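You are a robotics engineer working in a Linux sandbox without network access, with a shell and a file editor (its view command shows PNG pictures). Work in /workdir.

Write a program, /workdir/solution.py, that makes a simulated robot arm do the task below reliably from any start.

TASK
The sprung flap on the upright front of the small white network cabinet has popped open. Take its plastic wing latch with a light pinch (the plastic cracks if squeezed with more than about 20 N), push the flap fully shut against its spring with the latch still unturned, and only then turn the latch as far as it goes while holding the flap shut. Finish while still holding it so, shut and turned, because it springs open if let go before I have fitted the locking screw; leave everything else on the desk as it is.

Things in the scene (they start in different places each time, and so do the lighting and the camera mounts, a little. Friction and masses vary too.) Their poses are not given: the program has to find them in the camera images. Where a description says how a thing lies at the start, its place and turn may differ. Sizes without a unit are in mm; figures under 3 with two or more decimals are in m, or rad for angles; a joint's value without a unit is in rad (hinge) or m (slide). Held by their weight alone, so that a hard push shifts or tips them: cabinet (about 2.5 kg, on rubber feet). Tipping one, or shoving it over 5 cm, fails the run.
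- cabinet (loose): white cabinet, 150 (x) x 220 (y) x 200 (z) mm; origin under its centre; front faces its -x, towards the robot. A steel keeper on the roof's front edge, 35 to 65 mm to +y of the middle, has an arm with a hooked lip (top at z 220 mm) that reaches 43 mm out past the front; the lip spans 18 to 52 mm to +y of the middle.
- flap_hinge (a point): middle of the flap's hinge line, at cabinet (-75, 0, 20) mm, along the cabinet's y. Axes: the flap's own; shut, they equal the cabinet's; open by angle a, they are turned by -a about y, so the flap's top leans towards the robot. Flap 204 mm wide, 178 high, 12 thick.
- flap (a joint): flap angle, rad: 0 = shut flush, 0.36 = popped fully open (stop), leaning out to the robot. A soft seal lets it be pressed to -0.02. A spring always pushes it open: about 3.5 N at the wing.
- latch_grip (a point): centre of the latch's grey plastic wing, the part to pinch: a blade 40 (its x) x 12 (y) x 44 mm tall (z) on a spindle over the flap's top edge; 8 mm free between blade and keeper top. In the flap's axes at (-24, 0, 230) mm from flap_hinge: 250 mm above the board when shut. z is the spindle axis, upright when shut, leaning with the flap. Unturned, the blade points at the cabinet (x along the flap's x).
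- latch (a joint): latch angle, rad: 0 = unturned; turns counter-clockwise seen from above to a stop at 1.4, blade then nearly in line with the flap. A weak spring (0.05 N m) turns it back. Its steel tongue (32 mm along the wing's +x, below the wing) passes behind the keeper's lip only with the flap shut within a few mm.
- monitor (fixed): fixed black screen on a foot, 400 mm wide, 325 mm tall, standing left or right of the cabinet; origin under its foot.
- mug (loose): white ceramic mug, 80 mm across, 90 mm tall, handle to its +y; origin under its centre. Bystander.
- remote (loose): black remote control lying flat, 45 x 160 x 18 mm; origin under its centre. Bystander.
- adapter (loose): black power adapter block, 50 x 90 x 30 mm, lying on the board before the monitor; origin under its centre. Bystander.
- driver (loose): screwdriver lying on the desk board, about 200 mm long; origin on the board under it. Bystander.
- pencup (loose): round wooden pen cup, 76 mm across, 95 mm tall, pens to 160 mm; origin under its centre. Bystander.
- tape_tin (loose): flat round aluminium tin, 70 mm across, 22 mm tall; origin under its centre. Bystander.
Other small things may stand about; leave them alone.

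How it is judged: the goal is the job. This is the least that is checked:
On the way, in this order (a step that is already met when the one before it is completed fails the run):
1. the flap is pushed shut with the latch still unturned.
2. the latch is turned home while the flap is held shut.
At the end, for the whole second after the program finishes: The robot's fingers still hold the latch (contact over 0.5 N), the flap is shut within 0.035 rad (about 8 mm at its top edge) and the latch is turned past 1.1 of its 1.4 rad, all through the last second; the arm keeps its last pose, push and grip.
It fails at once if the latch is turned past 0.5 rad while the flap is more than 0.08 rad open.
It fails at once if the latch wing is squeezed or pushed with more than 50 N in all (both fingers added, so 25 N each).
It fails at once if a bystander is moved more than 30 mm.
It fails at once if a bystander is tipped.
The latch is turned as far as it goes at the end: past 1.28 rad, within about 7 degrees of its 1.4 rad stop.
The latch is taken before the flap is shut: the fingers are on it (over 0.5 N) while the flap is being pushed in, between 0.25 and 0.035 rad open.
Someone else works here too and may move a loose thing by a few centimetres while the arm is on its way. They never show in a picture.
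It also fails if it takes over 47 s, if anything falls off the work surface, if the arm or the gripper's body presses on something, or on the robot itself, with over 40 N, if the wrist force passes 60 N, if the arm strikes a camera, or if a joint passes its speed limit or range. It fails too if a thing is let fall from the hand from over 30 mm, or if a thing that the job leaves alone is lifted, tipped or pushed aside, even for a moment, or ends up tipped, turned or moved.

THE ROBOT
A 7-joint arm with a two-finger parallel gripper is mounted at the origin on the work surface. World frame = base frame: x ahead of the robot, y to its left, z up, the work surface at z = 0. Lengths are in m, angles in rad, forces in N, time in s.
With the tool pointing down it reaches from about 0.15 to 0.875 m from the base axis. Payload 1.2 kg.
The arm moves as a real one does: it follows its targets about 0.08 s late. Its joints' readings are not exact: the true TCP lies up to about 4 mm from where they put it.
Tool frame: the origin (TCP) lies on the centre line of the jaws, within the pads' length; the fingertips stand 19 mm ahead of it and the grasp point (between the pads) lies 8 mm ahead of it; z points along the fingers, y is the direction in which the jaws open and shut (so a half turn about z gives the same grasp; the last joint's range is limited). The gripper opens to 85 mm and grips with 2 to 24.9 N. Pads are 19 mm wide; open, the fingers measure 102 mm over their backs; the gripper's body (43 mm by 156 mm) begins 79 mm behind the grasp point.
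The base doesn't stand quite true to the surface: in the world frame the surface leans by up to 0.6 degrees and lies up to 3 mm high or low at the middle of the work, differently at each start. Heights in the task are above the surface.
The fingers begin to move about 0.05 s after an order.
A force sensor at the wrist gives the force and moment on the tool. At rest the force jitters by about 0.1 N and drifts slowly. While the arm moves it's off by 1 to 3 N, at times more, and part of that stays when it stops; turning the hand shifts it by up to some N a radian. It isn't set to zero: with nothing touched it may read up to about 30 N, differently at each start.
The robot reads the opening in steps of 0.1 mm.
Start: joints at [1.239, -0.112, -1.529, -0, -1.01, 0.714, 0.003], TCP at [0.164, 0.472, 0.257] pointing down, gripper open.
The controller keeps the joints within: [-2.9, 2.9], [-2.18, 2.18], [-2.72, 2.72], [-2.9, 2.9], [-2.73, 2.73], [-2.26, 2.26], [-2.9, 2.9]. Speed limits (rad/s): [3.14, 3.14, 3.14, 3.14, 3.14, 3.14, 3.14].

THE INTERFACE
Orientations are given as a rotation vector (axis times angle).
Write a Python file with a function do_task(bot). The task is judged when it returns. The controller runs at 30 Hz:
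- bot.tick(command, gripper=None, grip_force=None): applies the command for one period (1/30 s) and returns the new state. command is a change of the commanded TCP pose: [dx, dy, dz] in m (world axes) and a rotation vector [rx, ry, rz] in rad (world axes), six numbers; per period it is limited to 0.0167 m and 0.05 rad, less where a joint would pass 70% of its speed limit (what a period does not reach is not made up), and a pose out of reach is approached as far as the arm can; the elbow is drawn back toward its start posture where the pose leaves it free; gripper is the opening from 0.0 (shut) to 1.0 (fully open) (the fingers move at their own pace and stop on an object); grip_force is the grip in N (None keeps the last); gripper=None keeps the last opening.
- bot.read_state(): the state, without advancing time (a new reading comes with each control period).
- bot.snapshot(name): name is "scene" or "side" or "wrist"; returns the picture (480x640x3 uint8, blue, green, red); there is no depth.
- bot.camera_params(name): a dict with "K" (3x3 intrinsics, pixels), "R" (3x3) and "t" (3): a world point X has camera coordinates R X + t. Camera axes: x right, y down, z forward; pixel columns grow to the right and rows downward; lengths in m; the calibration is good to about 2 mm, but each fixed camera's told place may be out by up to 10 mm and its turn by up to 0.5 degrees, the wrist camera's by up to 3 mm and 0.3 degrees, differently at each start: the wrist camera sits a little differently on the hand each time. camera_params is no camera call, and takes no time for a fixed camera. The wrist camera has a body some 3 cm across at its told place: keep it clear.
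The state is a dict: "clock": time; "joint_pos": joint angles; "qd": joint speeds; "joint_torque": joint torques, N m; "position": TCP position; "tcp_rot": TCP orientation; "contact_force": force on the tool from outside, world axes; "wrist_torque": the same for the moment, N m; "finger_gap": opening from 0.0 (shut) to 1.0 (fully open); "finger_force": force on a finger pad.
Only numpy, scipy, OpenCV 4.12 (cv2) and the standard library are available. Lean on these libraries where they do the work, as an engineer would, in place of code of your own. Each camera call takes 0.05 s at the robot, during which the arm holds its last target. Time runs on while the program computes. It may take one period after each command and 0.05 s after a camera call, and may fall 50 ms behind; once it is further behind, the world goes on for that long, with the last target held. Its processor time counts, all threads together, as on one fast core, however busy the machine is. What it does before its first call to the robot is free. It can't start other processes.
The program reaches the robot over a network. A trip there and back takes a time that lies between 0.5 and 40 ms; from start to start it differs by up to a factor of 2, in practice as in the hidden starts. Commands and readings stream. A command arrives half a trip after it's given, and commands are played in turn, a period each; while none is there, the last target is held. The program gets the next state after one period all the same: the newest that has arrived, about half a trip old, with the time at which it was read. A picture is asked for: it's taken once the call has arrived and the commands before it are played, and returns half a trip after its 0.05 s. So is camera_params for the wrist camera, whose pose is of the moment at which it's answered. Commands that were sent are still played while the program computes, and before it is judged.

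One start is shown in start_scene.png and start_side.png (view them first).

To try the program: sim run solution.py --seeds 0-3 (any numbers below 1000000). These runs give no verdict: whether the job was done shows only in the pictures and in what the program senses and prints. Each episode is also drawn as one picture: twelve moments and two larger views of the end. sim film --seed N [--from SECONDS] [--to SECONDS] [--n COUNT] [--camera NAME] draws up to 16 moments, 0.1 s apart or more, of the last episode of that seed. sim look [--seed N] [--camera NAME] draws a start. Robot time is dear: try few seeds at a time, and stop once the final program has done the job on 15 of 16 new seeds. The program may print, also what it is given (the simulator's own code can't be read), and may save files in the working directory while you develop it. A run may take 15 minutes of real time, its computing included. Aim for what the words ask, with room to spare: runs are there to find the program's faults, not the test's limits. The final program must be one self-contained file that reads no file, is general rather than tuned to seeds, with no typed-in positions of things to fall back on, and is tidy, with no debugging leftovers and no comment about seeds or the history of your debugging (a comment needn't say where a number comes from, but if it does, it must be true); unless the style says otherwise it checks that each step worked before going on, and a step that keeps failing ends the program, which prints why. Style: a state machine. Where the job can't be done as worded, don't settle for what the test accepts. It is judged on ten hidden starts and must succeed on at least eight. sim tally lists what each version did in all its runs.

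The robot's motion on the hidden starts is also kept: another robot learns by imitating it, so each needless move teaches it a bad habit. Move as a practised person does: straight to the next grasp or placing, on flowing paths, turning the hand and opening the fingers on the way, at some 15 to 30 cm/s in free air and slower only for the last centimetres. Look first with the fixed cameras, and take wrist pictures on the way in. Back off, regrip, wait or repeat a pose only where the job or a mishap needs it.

View /workdir/start_scene.png

View /workdir/start_side.png

```bash
cd /workdir; ls -la; sim --help; sim run --help; sim look --help; sim film --help; nproc; python3 -V
```

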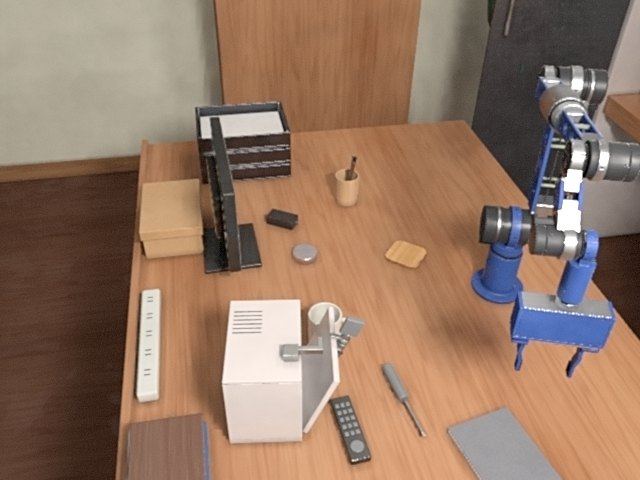

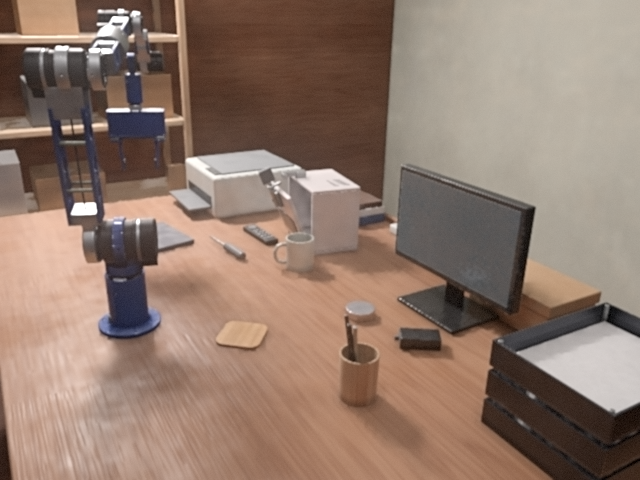

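```text
total 800
drwxr-xr-x  3 agent agent   4096 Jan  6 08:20 .
drwxr-xr-x 23 root  root    4096 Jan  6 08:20 ..
drwxr-xr-x  2 agent agent   4096 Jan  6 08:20 pics
-rw-r--r--  1 agent agent 410368 Jan  1  1970 start_scene.png
-rw-r--r--  1 agent agent 389189 Jan  1  1970 start_side.png
usage: sim [-h] {run,look,film,tally} ...

positional arguments:
  {run,look,film,tally}

options:
  -h, --help            show this help message and exit
usage: sim run [-h] [--seeds SEEDS] [--film] program

positional arguments:
  program

options:
  -h, --help     show this help message and exit
  --seeds SEEDS
  --film
usage: sim look [-h] [--seed SEED] [--camera CAMERA]

options:
  -h, --help       show this help message and exit
  --seed SEED
  --camera CAMERA
usage: sim film [-h] [--seed SEED] [--from START] [--to STOP] [--n N]
                [--camera CAMERA]

options:
  -h, --help       show this help message and exit
  --seed SEED
  --from START
  --to STOP
  --n N
  --camera CAMERA
4
Python 3.13.15
```

```bash
cd /workdir; for s in 1 2 3; do sim look --seed $s; done; sim look --seed 1 --camera wrist; ls pics; sim tally; python3 -c "import cv2,scipy,numpy;print(cv2.__version__,scipy.__version__,numpy.__version__)"; pip list 2>/dev/null
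```

```text
picture: /workdir/pics/look_1.png
picture: /workdir/pics/look_2.png
picture: /workdir/pics/look_3.png
picture: /workdir/pics/look_4.png
look_1.png
look_2.png
look_3.png
look_4.png
no runs yet
4.12.0 1.16.1 2.3.5
```

View /workdir/pics/look_1.png

View /workdir/pics/look_2.png

View /workdir/pics/look_3.png

View /workdir/pics/look_4.png

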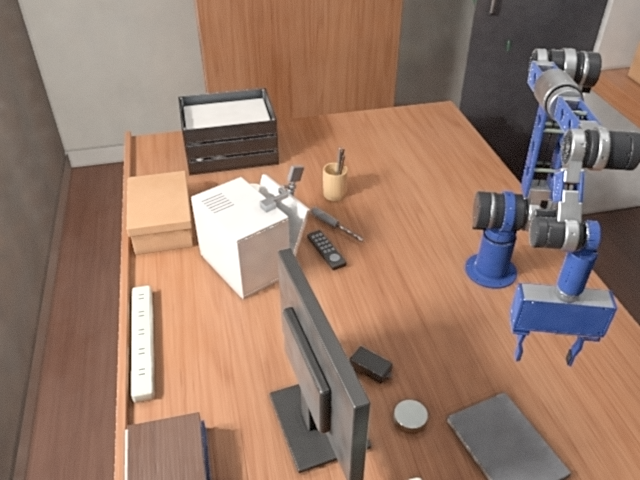

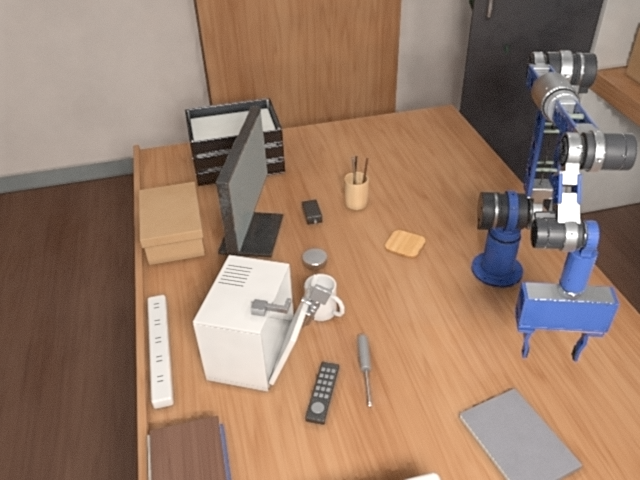

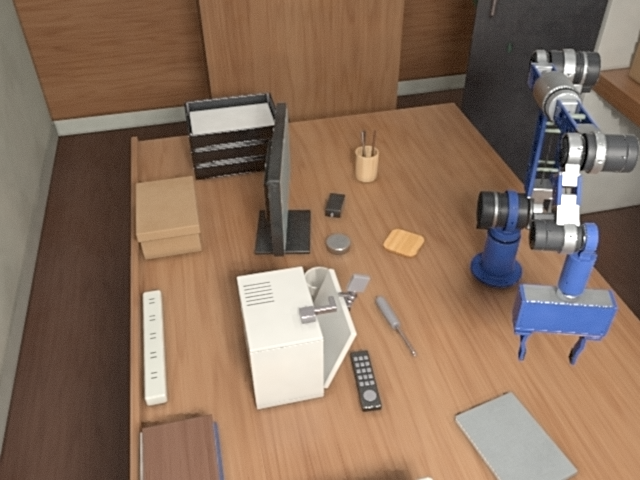

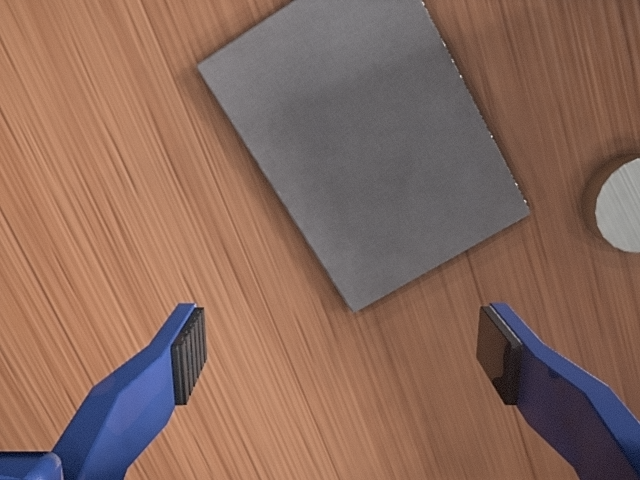

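```bash
cd /workdir; mkdir -p data dev; cat > dev/collect.py <<'E'
import numpy as np, cv2, pickle, time, os
def do_task(bot):
    d={}
    d['state']=bot.read_state()
    for n in ('scene','side','wrist'):
        d[n]=bot.snapshot(n); d[n+'_p']=bot.camera_params(n)
    print(d['state']); 
    for n in ('scene','side','wrist'): print(n,d[n+'_p'])
    pickle.dump(d,open('data/start_%d.pkl'%int(time.time()*1000),'wb'))
E
time sim run dev/collect.py --seeds 0-3; ls data pics
for s in $(seq 4 15); do sim look --seed $s; sim look --seed $s --camera side; done | tail -2
```

```text
seed 0: ran (1.47 s)
  peaks (forces smoothed over 0.04 s; joint_speed as a share of its limit): {'wrist_N': 0.2, 'joint_speed': 0.01}
  printed:
    {'clock': 0.0, 'joint_pos': array([ 1.24084876, -0.10785114, -1.5337639 ,  0.00288352, -1.0155179 ,
            0.71109596,  0.00354624]), 'qd': array([-0.00156721,  0.00097537, -0.00308502,  0.00065863, -0.00591774,
           -0.00134013,  0.0011224 ]), 'joint_torque': array([ -0.06798961, -12.89391916,  15.29930934,  -0.28187699,
             1.26765171,   0.0330764 ,   0.04555476]), 'position': array([0.16153427, 0.47045374, 0.25284093]), 'tcp_rot': array([ 1.81635631, -2.55034491,  0.00634954]), 'contact_force': array([  5.66443891,  11.08878711, -18.58658666]), 'wrist_torque': array([ 0.48501519, -0.05197354,  0.11552605]), 'finger_force': 0.0, 'finger_gap': 0.999657291420468}
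    scene {'K': array([[612.16631609,   0.        , 324.64127143],
           [  0.        , 612.16631609, 236.45269631],
           [  0.        ,   0.        ,   1.        ]]), 'R': array([[-0.97433973,  0.22479108,  0.01144823],
           [ 0.13804106,  0.63695455, -0.75844153],
           [-0.1777829 , -0.73739939, -0.65164053]]), 't': array([0.44342149, 0.09981427, 1.70533108])}
    side {'K': array([[590.33493218,   0.        , 314.81495638],
           [  0.        , 590.33493218, 238.88114078],
           [  0.        ,   0.        ,   1.        ]]), 'R': array([[ 0.86844842, -0.49577257,  0.00262808],
           [-0.16720781, -0.29788123, -0.93984484],
           [ 0.46673214,  0.81576733, -0.34159153]]), 't': array([-0.45068158,  0.18741219,  1.35709638])}
    wrist {'K': array([[522.68660252,   0.        , 322.76625726],
           [  0.        , 522.68660252, 238.74665299],
           [  0.        ,   0.        ,   1.        ]]), 'R': array([[ 0.94419895, -0.32934949, -0.00415309],
           [-0.3167893 , -0.91149856,  0.26232598],
           [-0.09018246, -0.24637226, -0.96497038]]), 't': array([0.01283571, 0.44459931, 0.51859538])}
seed 1: ran (1.47 s)
  peaks (forces smoothed over 0.04 s; joint_speed as a share of its limit): {'wrist_N': 0.15, 'joint_speed': 0.01}
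  printed:
    {'clock': 0.0, 'joint_pos': array([ 1.24212214, -0.10782798, -1.53380571,  0.0030297 , -1.01578056,
            0.71161064,  0.00321424]), 'qd': array([-0.0031102 ,  0.00221078, -0.00076031, -0.00268692, -0.00077011,
           -0.0085422 ,  0.00108734]), 'joint_torque': array([ -0.16086515, -12.69992296,  15.32562777,  -0.28339201,
             1.33196082,   0.03295487,   0.04476484]), 'position': array([0.16079729, 0.47043287, 0.25278645]), 'tcp_rot': array([ 1.81798624, -2.54824021,  0.00694108]), 'contact_force': array([  1.70703849, -10.42742967,  -4.78892192]), 'wrist_torque': array([ 0.0147155 , -0.0613472 ,  0.12794129]), 'finger_force': 0.0, 'finger_gap': 0.999657291420468}
    scene {'K': array([[612.16631609,   0.        , 324.64127143],
           [  0.        , 612.16631609, 236.45269631],
           [  0.        ,   0.        ,   1.        ]]), 'R': array([[-0.97362556,  0.22780756,  0.01252958],
           [ 0.13705239,  0.62788594, -0.76614352],
           [-0.18240043, -0.7442197 , -0.64254737]]), 't': array([0.45528573, 0.08412391, 1.66311843])}
    side {'K': array([[590.33493218,   0.        , 314.81495638],
           [  0.        , 590.33493218, 238.88114078],
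           [  0.        ,   0.        ,   1.        ]]), 'R': array([[ 0.86081815, -0.50782498, -0.03325494],
           [-0.21090957, -0.29651862, -0.93144719],
           [ 0.46315144,  0.80882043, -0.36235376]]), 't': array([-0.43911636,  0.20391255,  1.35294816])}
    wrist {'K': array([[522.68660252,   0.        , 322.76625726],
           [  0.        , 522.68660252, 238.74665299],
           [  0.        ,   0.        ,   1.        ]]), 'R': array([[ 0.94469766, -0.32791438, -0.00430109],
           [-0.3153594 , -0.91196959,  0.26241171],
           [-0.08997103, -0.24654334, -0.96494642]]), 't': array([0.01278359, 0.44453805, 0.51864309])}
seed 2: ran (1.47 s)
  peaks (forces smoothed over 0.04 s; joint_speed as a share of its limit): {'wrist_N': 0.26, 'joint_speed': 0.01}
  printed:
    {'clock': 0.0, 'joint_pos': array([ 1.23873451, -0.10783596, -1.53378614,  0.00288381, -1.01557806,
            0.71113317,  0.00344949]), 'qd': array([ 0.00118581,  0.00140361, -0.00219377, -0.0003576 , -0.00599288,
           -0.00215618,  0.0004776 ]), 'joint_torque': array([-4.84196634e-02, -1.29193786e+01,  1.52515526e+01, -2.82865416e-01,
            1.27622300e+00,  4.15996893e-02, -7.87325368e-03]), 'position': array([0.1625154 , 0.47007335, 0.25281654]), 'tcp_rot': array([ 1.81371658, -2.55208244,  0.00645351]), 'contact_force': array([ -0.42171187,  -4.09175737, -15.91222805]), 'wrist_torque': array([-0.07215363, -0.21951421,  0.05749308]), 'finger_force': 0.0, 'finger_gap': 0.999657291420468}
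    scene {'K': array([[612.16631609,   0.        , 324.64127143],
           [  0.        , 612.16631609, 236.45269631],
           [  0.        ,   0.        ,   1.        ]]), 'R': array([[-0.96953346,  0.24405805, -0.02098897],
           [ 0.1730898 ,  0.62192991, -0.76370355],
           [-0.17333433, -0.74406912, -0.64522582]]), 't': array([0.47017183, 0.07485561, 1.69804206])}
    side {'K': array([[590.33493218,   0.        , 314.81495638],
           [  0.        , 590.33493218, 238.88114078],
           [  0.        ,   0.        ,   1.        ]]), 'R': array([[ 0.86104715, -0.50841596,  0.01053618],
           [-0.17438031, -0.31466444, -0.93304759],
           [ 0.47769165,  0.80156066, -0.35959865]]), 't': array([-0.46034452,  0.1946663 ,  1.35073292])}
    wrist {'K': array([[522.68660252,   0.        , 322.76625726],
           [  0.        , 522.68660252, 238.74665299],
           [  0.        ,   0.        ,   1.        ]]), 'R': array([[ 0.9435027 , -0.33133878, -0.00415598],
           [-0.31869945, -0.91080323,  0.26242738],
           [-0.09073765, -0.24627643, -0.9649428 ]]), 't': array([0.01280429, 0.44451916, 0.51862707])}
seed 3: ran (1.47 s)
  peaks (forces smoothed over 0.04 s; joint_speed as a share of its limit): {'wrist_N': 0.25, 'joint_speed': 0.01}
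  printed:
    {'clock': 0.0, 'joint_pos': array([ 1.23611797, -0.10783444, -1.53381062,  0.002791  , -1.01553703,
            0.71112271,  0.00314687]), 'qd': array([-6.84046826e-05,  1.85783441e-03, -2.44875486e-03, -5.38007222e-03,
           -9.04206143e-03, -5.23871579e-03, -8.67729833e-04]), 'joint_torque': array([  0.11636684, -12.87707712,  15.27418294,  -0.2958889 ,
             1.2808155 ,   0.06634295,   0.05513971]), 'position': array([0.16378286, 0.46964491, 0.25280622]), 'tcp_rot': array([ 1.81078408, -2.55424719,  0.00652303]), 'contact_force': array([ 5.19023916, -0.10565068,  0.3191062 ]), 'wrist_torque': array([-0.00514918, -0.06678592,  0.03378054]), 'finger_force': 0.0, 'finger_gap': 0.999657291420468}
    scene {'K': array([[612.16631609,   0.        , 324.64127143],
           [  0.        , 612.16631609, 236.45269631],
           [  0.        ,   0.        ,   1.        ]]), 'R': array([[-0.97285959,  0.23083395, -0.01612152],
           [ 0.16058085,  0.62332637, -0.76529604],
           [-0.16660734, -0.7471144 , -0.64347655]]), 't': array([0.47507797, 0.08982287, 1.6837815 ])}
    side {'K': array([[590.33493218,   0.        , 314.81495638],
           [  0.        , 590.33493218, 238.88114078],
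           [  0.        ,   0.        ,   1.        ]]), 'R': array([[ 0.86071386, -0.50863201,  0.02156672],
           [-0.15549062, -0.30299011, -0.9402232 ],
           [ 0.48476212,  0.80590972, -0.3398753 ]]), 't': array([-0.44248894,  0.18256851,  1.33452475])}
    wrist {'K': array([[522.68660252,   0.        , 322.76625726],
           [  0.        , 522.68660252, 238.74665299],
           [  0.        ,   0.        ,   1.        ]]), 'R': array([[ 0.94275599, -0.33345774, -0.0041321 ],
           [-0.32075795, -0.91010198,  0.26235228],
           [-0.09124403, -0.24600878, -0.96496332]]), 't': array([0.01263454, 0.4445795 , 0.51860305])}
4 run
data:
start_1799223844209.pkl
start_1799223844230.pkl
start_1799223844240.pkl
start_1799223844964.pkl

pics:
look_1.png
look_2.png
look_3.png
look_4.png
picture: /workdir/pics/look_27.png
picture: /workdir/pics/look_28.png

real	0m3.799s
user	0m0.018s
sys	0m0.013s
```

```bash
cd /workdir; python3 -c "
import cv2,numpy as np
for k,name in ((5,'scene'),(6,'side')):
    ims=[cv2.imread('pics/look_%d.png'%i) for i in range(k,29,2)]
    m=np.vstack([np.hstack(ims[r*3:r*3+3]) for r in range(4)])
    cv2.imwrite('dev/m_%s.png'%name,m)
"
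```

View /workdir/dev/m_scene.png

View /workdir/dev/m_side.png

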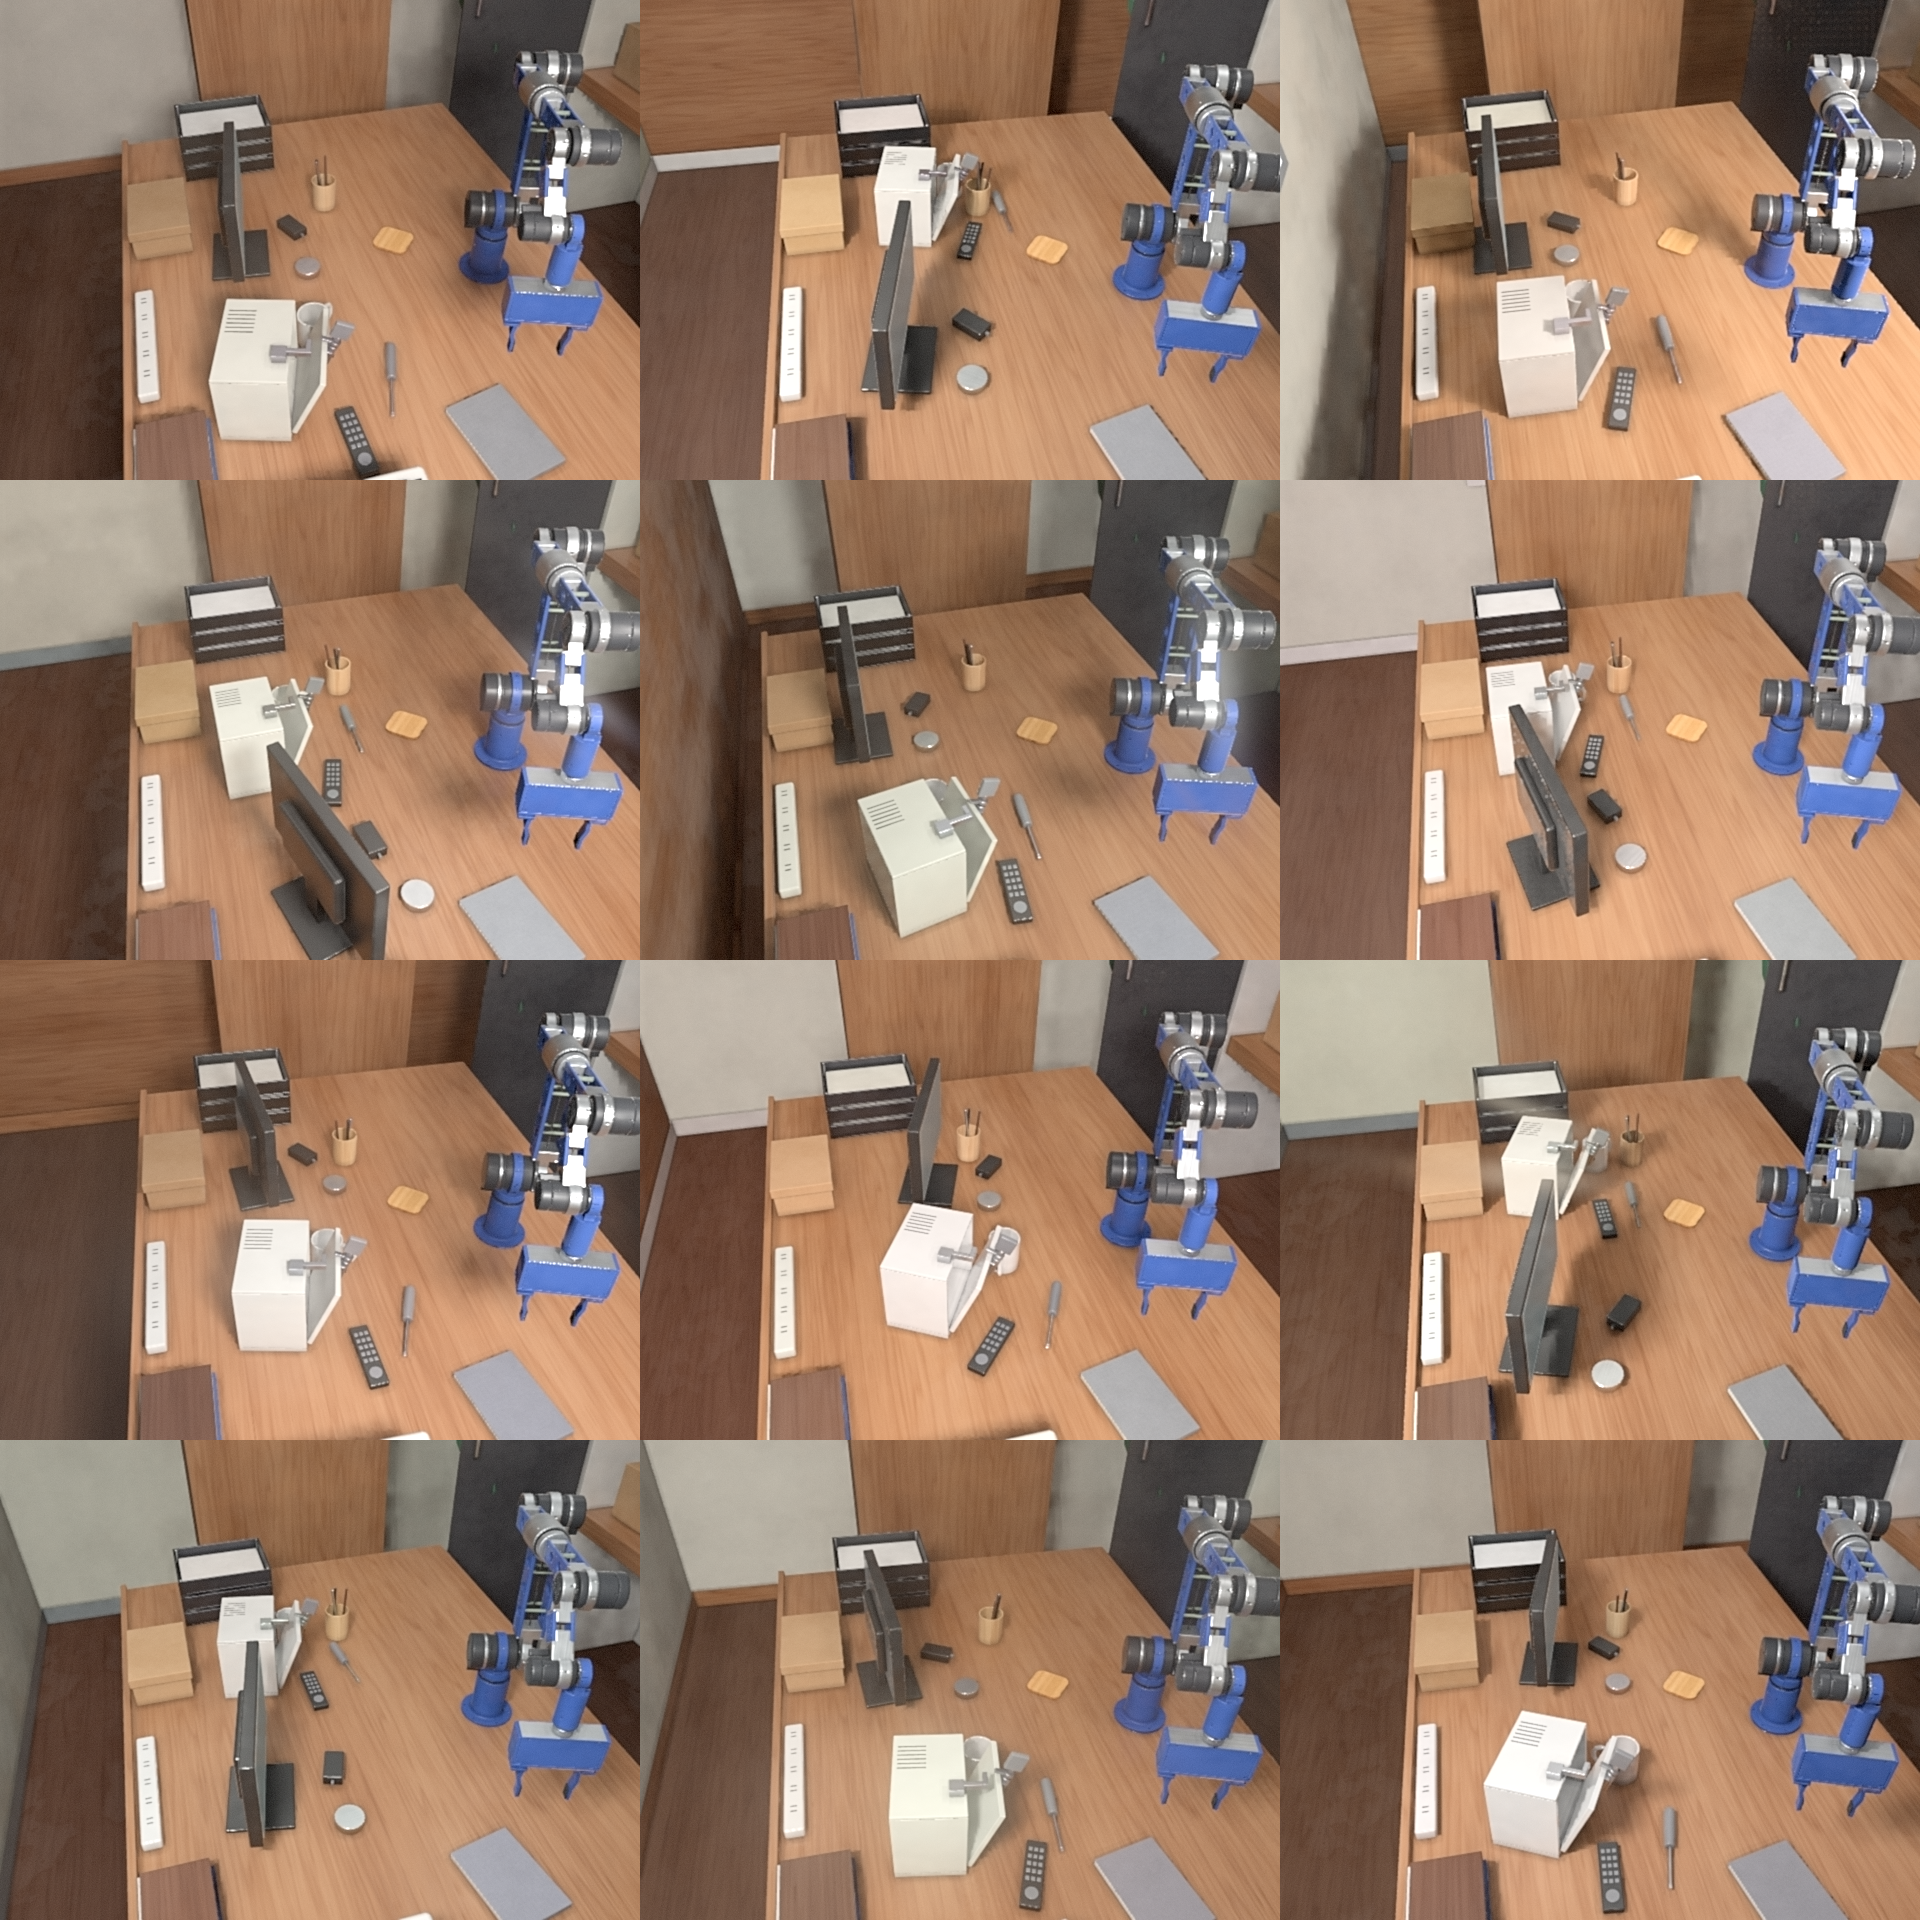

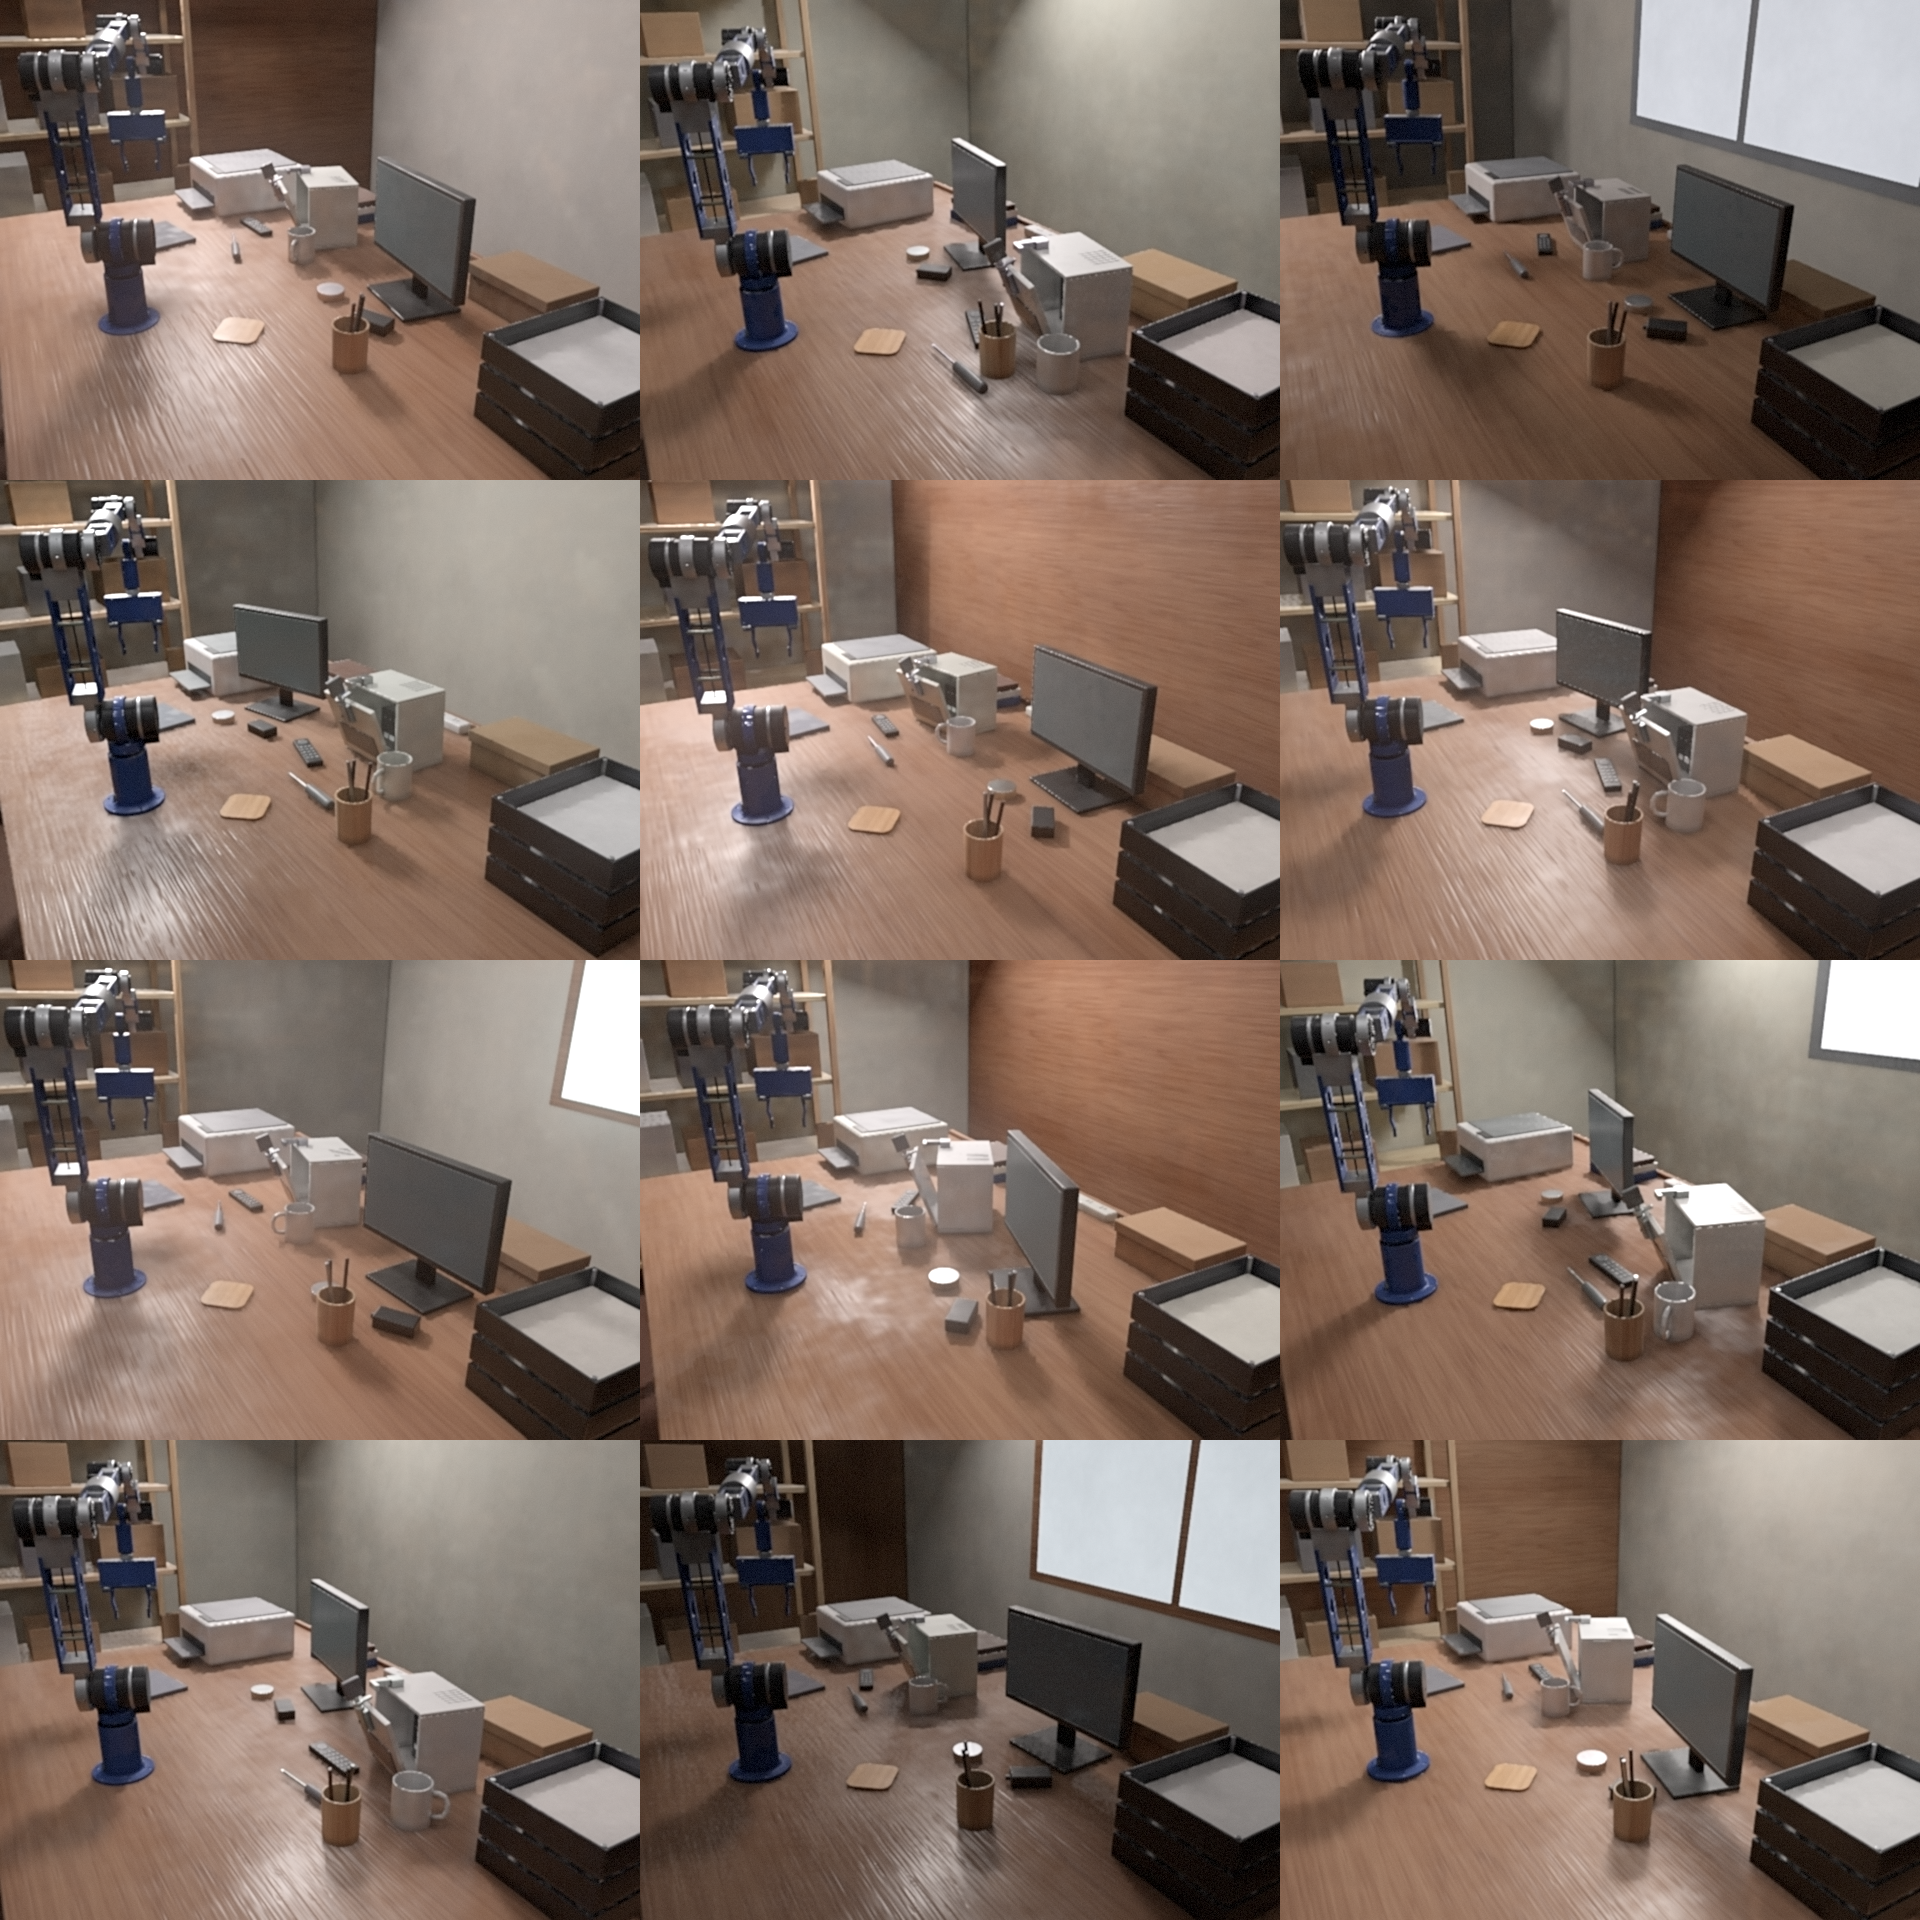

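```bash
cd /workdir; cat > dev/coarse.py <<'E'
import numpy as np, cv2, pickle, glob, time
from scipy.spatial.transform import Rotation as Rot
def proj(p,X):
    c=X@p['R'].T+p['t']; return c[...,:2]/c[...,2:]*p['K'][0,0]+p['K'][:2,2]
def white(img):
    f=cv2.GaussianBlur(img,(0,0),1).astype(np.float32)
    mx=f.max(2);mn=f.min(2)
    sat=(mx-mn)/(mx+1)
    return np.clip((0.26-sat)/0.1,0,1)*np.clip((mx-110)/50,0,1)
if __name__=='__main__':
    ims=[cv2.imread('pics/look_%d.png'%i) for i in range(5,29,2)]
    ims=[(white(i)*255).astype(np.uint8) for i in ims]
    cv2.imwrite('dev/o.png',cv2.resize(np.vstack([np.hstack(ims[r*3:r*3+3]) for r in range(4)]),None,fx=.6,fy=.6))
    d=pickle.load(open(sorted(glob.glob('data/start*'))[0],'rb'))
    Rt=Rot.from_rotvec(d['state']['tcp_rot']).as_matrix();p=d['wrist_p']
    print(Rt.T@(-p['R'].T@p['t']-d['state']['position']), p['R']@Rt)
    for n in('scene','side'): print(-d[n+'_p']['R'].T@d[n+'_p']['t'])
E
python3 dev/coarse.py
```

View /workdir/dev/o.png

```text
[-0.06625528  0.00903378 -0.13175855] [[ 0.00253391 -0.99999576  0.00143319]
 [ 0.96781149  0.00209167 -0.25166752]
 [ 0.25166346  0.00202476  0.96781269]]
[0.72829069 1.09232431 1.15987398]
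[-0.23768298 -1.24525405  0.63477018]
```

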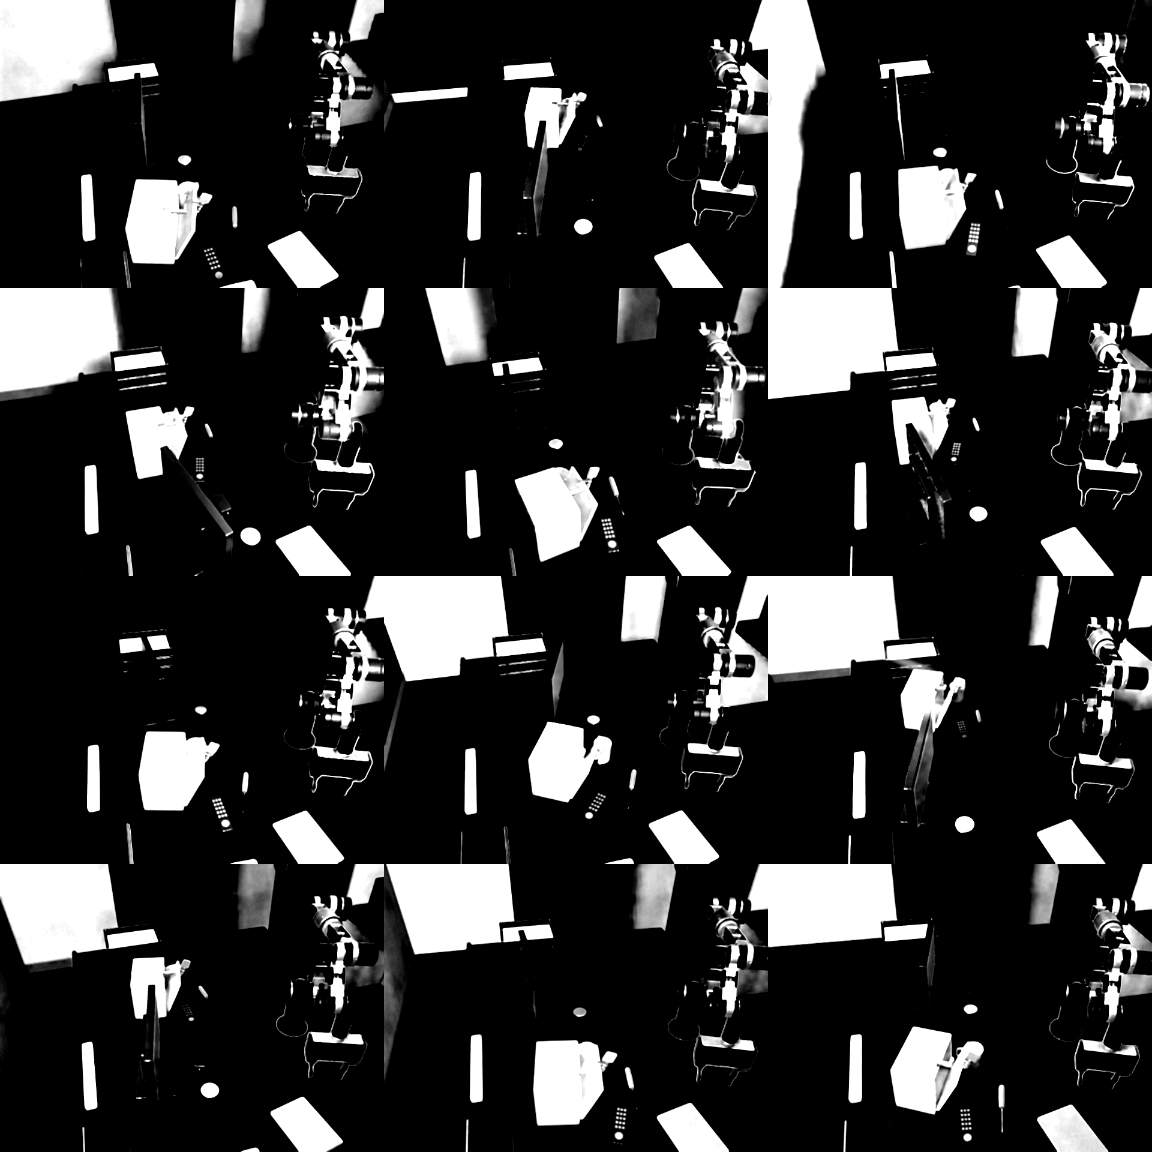

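```bash
cd /workdir; cat > dev/coarse.py <<'E'
import numpy as np, cv2, pickle, glob, time
from scipy.spatial.transform import Rotation as Rot
def proj(p,X):
    c=X@p['R'].T+p['t']; return c[...,:2]/c[...,2:]*p['K'][0,0]+p['K'][:2,2]
def white(img):
    f=cv2.GaussianBlur(img,(0,0),1).astype(np.float32)
    mx=f.max(2);mn=f.min(2)
    sat=(mx-mn)/(mx+1)
    return np.clip((0.28-sat)/0.1,0,1)*np.clip((mx-100)/50,0,1)
def probes(m):
    ins=[];out=[]
    for s in np.linspace(-1,1,6):
        ins+=[(.075-m,s*(.11-m),.2),(-.075+m,s*(.11-m),.2),(s*(.075-m),-.11+m,.2),(s*(.075-m),.11,.2-m),(s*(.075-m),.11,m*1.5),(.075-m,.11,.1+s*.08)]
        out+=[(s*.055+.01,-.11-m*1.3,.2),(.075+m,s*.1,.2),(s*.065,.11+m*1.3,0),(.075+m,.11,.1+s*.09)]
    return np.array(ins+out),np.r_[np.ones(len(ins))/len(ins),-np.ones(len(out))/len(out)]
def search(w,p,xs,ys,yaws,m):
    P,wt=probes(m)
    G=np.stack(np.meshgrid(xs,ys,[0.],indexing='ij'),-1).reshape(-1,3)
    g=((G@p['R'].T+p['t'])@p['K'].T).astype(np.float32)
    best=(-9,)
    for a in yaws:
        q=(Rot.from_rotvec([0,0,a]).apply(P)@p['R'].T@p['K'].T).astype(np.float32)
        z=g[:,2:]+q[:,2]
        s=cv2.remap(w,(g[:,:1]+q[:,0])/z,(g[:,1:2]+q[:,1])/z,cv2.INTER_LINEAR)@wt
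        i=s.argmax()
        if s[i]>best[0]: best=(s[i],G[i,0],G[i,1],a)
    return best
def coarse(img,p):
    w=white(img)
    s,x,y,a=search(cv2.GaussianBlur(w,(0,0),2),p,np.arange(.25,.9,.015),np.arange(-.6,.6,.015),np.arange(-.8,.9,.1),.018)
    d=np.arange(-.024,.025,.003)
    return search(cv2.GaussianBlur(w,(0,0),2),p,x+d,y+d,a+np.arange(-.24,.25,.02),.006)
def drawbox(img,p,x,y,a):
    C=np.array([(i*.075,j*.11,k*.2) for i in(-1,1) for j in(-1,1) for k in(0,1)])
    u=proj(p,Rot.from_rotvec([0,0,a]).apply(C)+[x,y,0])
    for i in range(8):
        for b in(1,2,4):
            if not i&b: cv2.line(img,tuple(u[i].astype(int)),tuple(u[i|b].astype(int)),(0,0,255),1)
if __name__=='__main__':
    D=[pickle.load(open(f,'rb')) for f in sorted(glob.glob('data/start*'))]
    L=[(d['scene'],d['scene_p']) for d in D]+[(cv2.imread('pics/look_%d.png'%i),D[2]['scene_p']) for i in range(5,29,2)]
    o=[]
    for im,p in L:
        t=time.time();r=coarse(im,p);print(np.round(r,3),time.time()-t)
        drawbox(im,p,*r[1:]);o.append(im[100:,100:420])
    cv2.imwrite('dev/o.png',np.vstack([np.hstack(o[r*4:r*4+4]) for r in range(4)]))
E
python3 dev/coarse.py
```

View /workdir/dev/o.png

```text
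[ 0.795  0.634  0.174 -0.02 ] 0.05257916450500488
[ 0.739  0.697  0.123 -0.48 ] 0.04639840126037598
[ 0.498  0.64  -0.207 -1.04 ] 0.04992246627807617
[ 0.769  0.667  0.186 -0.3  ] 0.05029749870300293
[ 0.682  0.673  0.27  -0.26 ] 0.0515139102935791
[ 0.586  0.562 -0.318 -0.24 ] 0.05136823654174805
[ 0.674  0.67   0.204 -0.06 ] 0.05207037925720215
[ 0.651  0.652 -0.072  0.04 ] 0.05309629440307617
[0.712 0.652 0.303 0.2  ] 0.05221247673034668
[ 0.543  0.658 -0.15  -0.02 ] 0.05224490165710449
[ 0.731  0.622  0.162 -0.24 ] 0.053133249282836914
[ 0.664  0.577  0.123 -0.48 ] 0.05406498908996582
[ 0.457  0.583 -0.279 -0.42 ] 0.05192899703979492
[ 0.525  0.619 -0.285 -0.14 ] 0.05331587791442871
[ 0.743  0.61   0.276 -0.18 ] 0.05286598205566406
[ 0.757  0.661  0.207 -0.48 ] 0.05290961265563965
```

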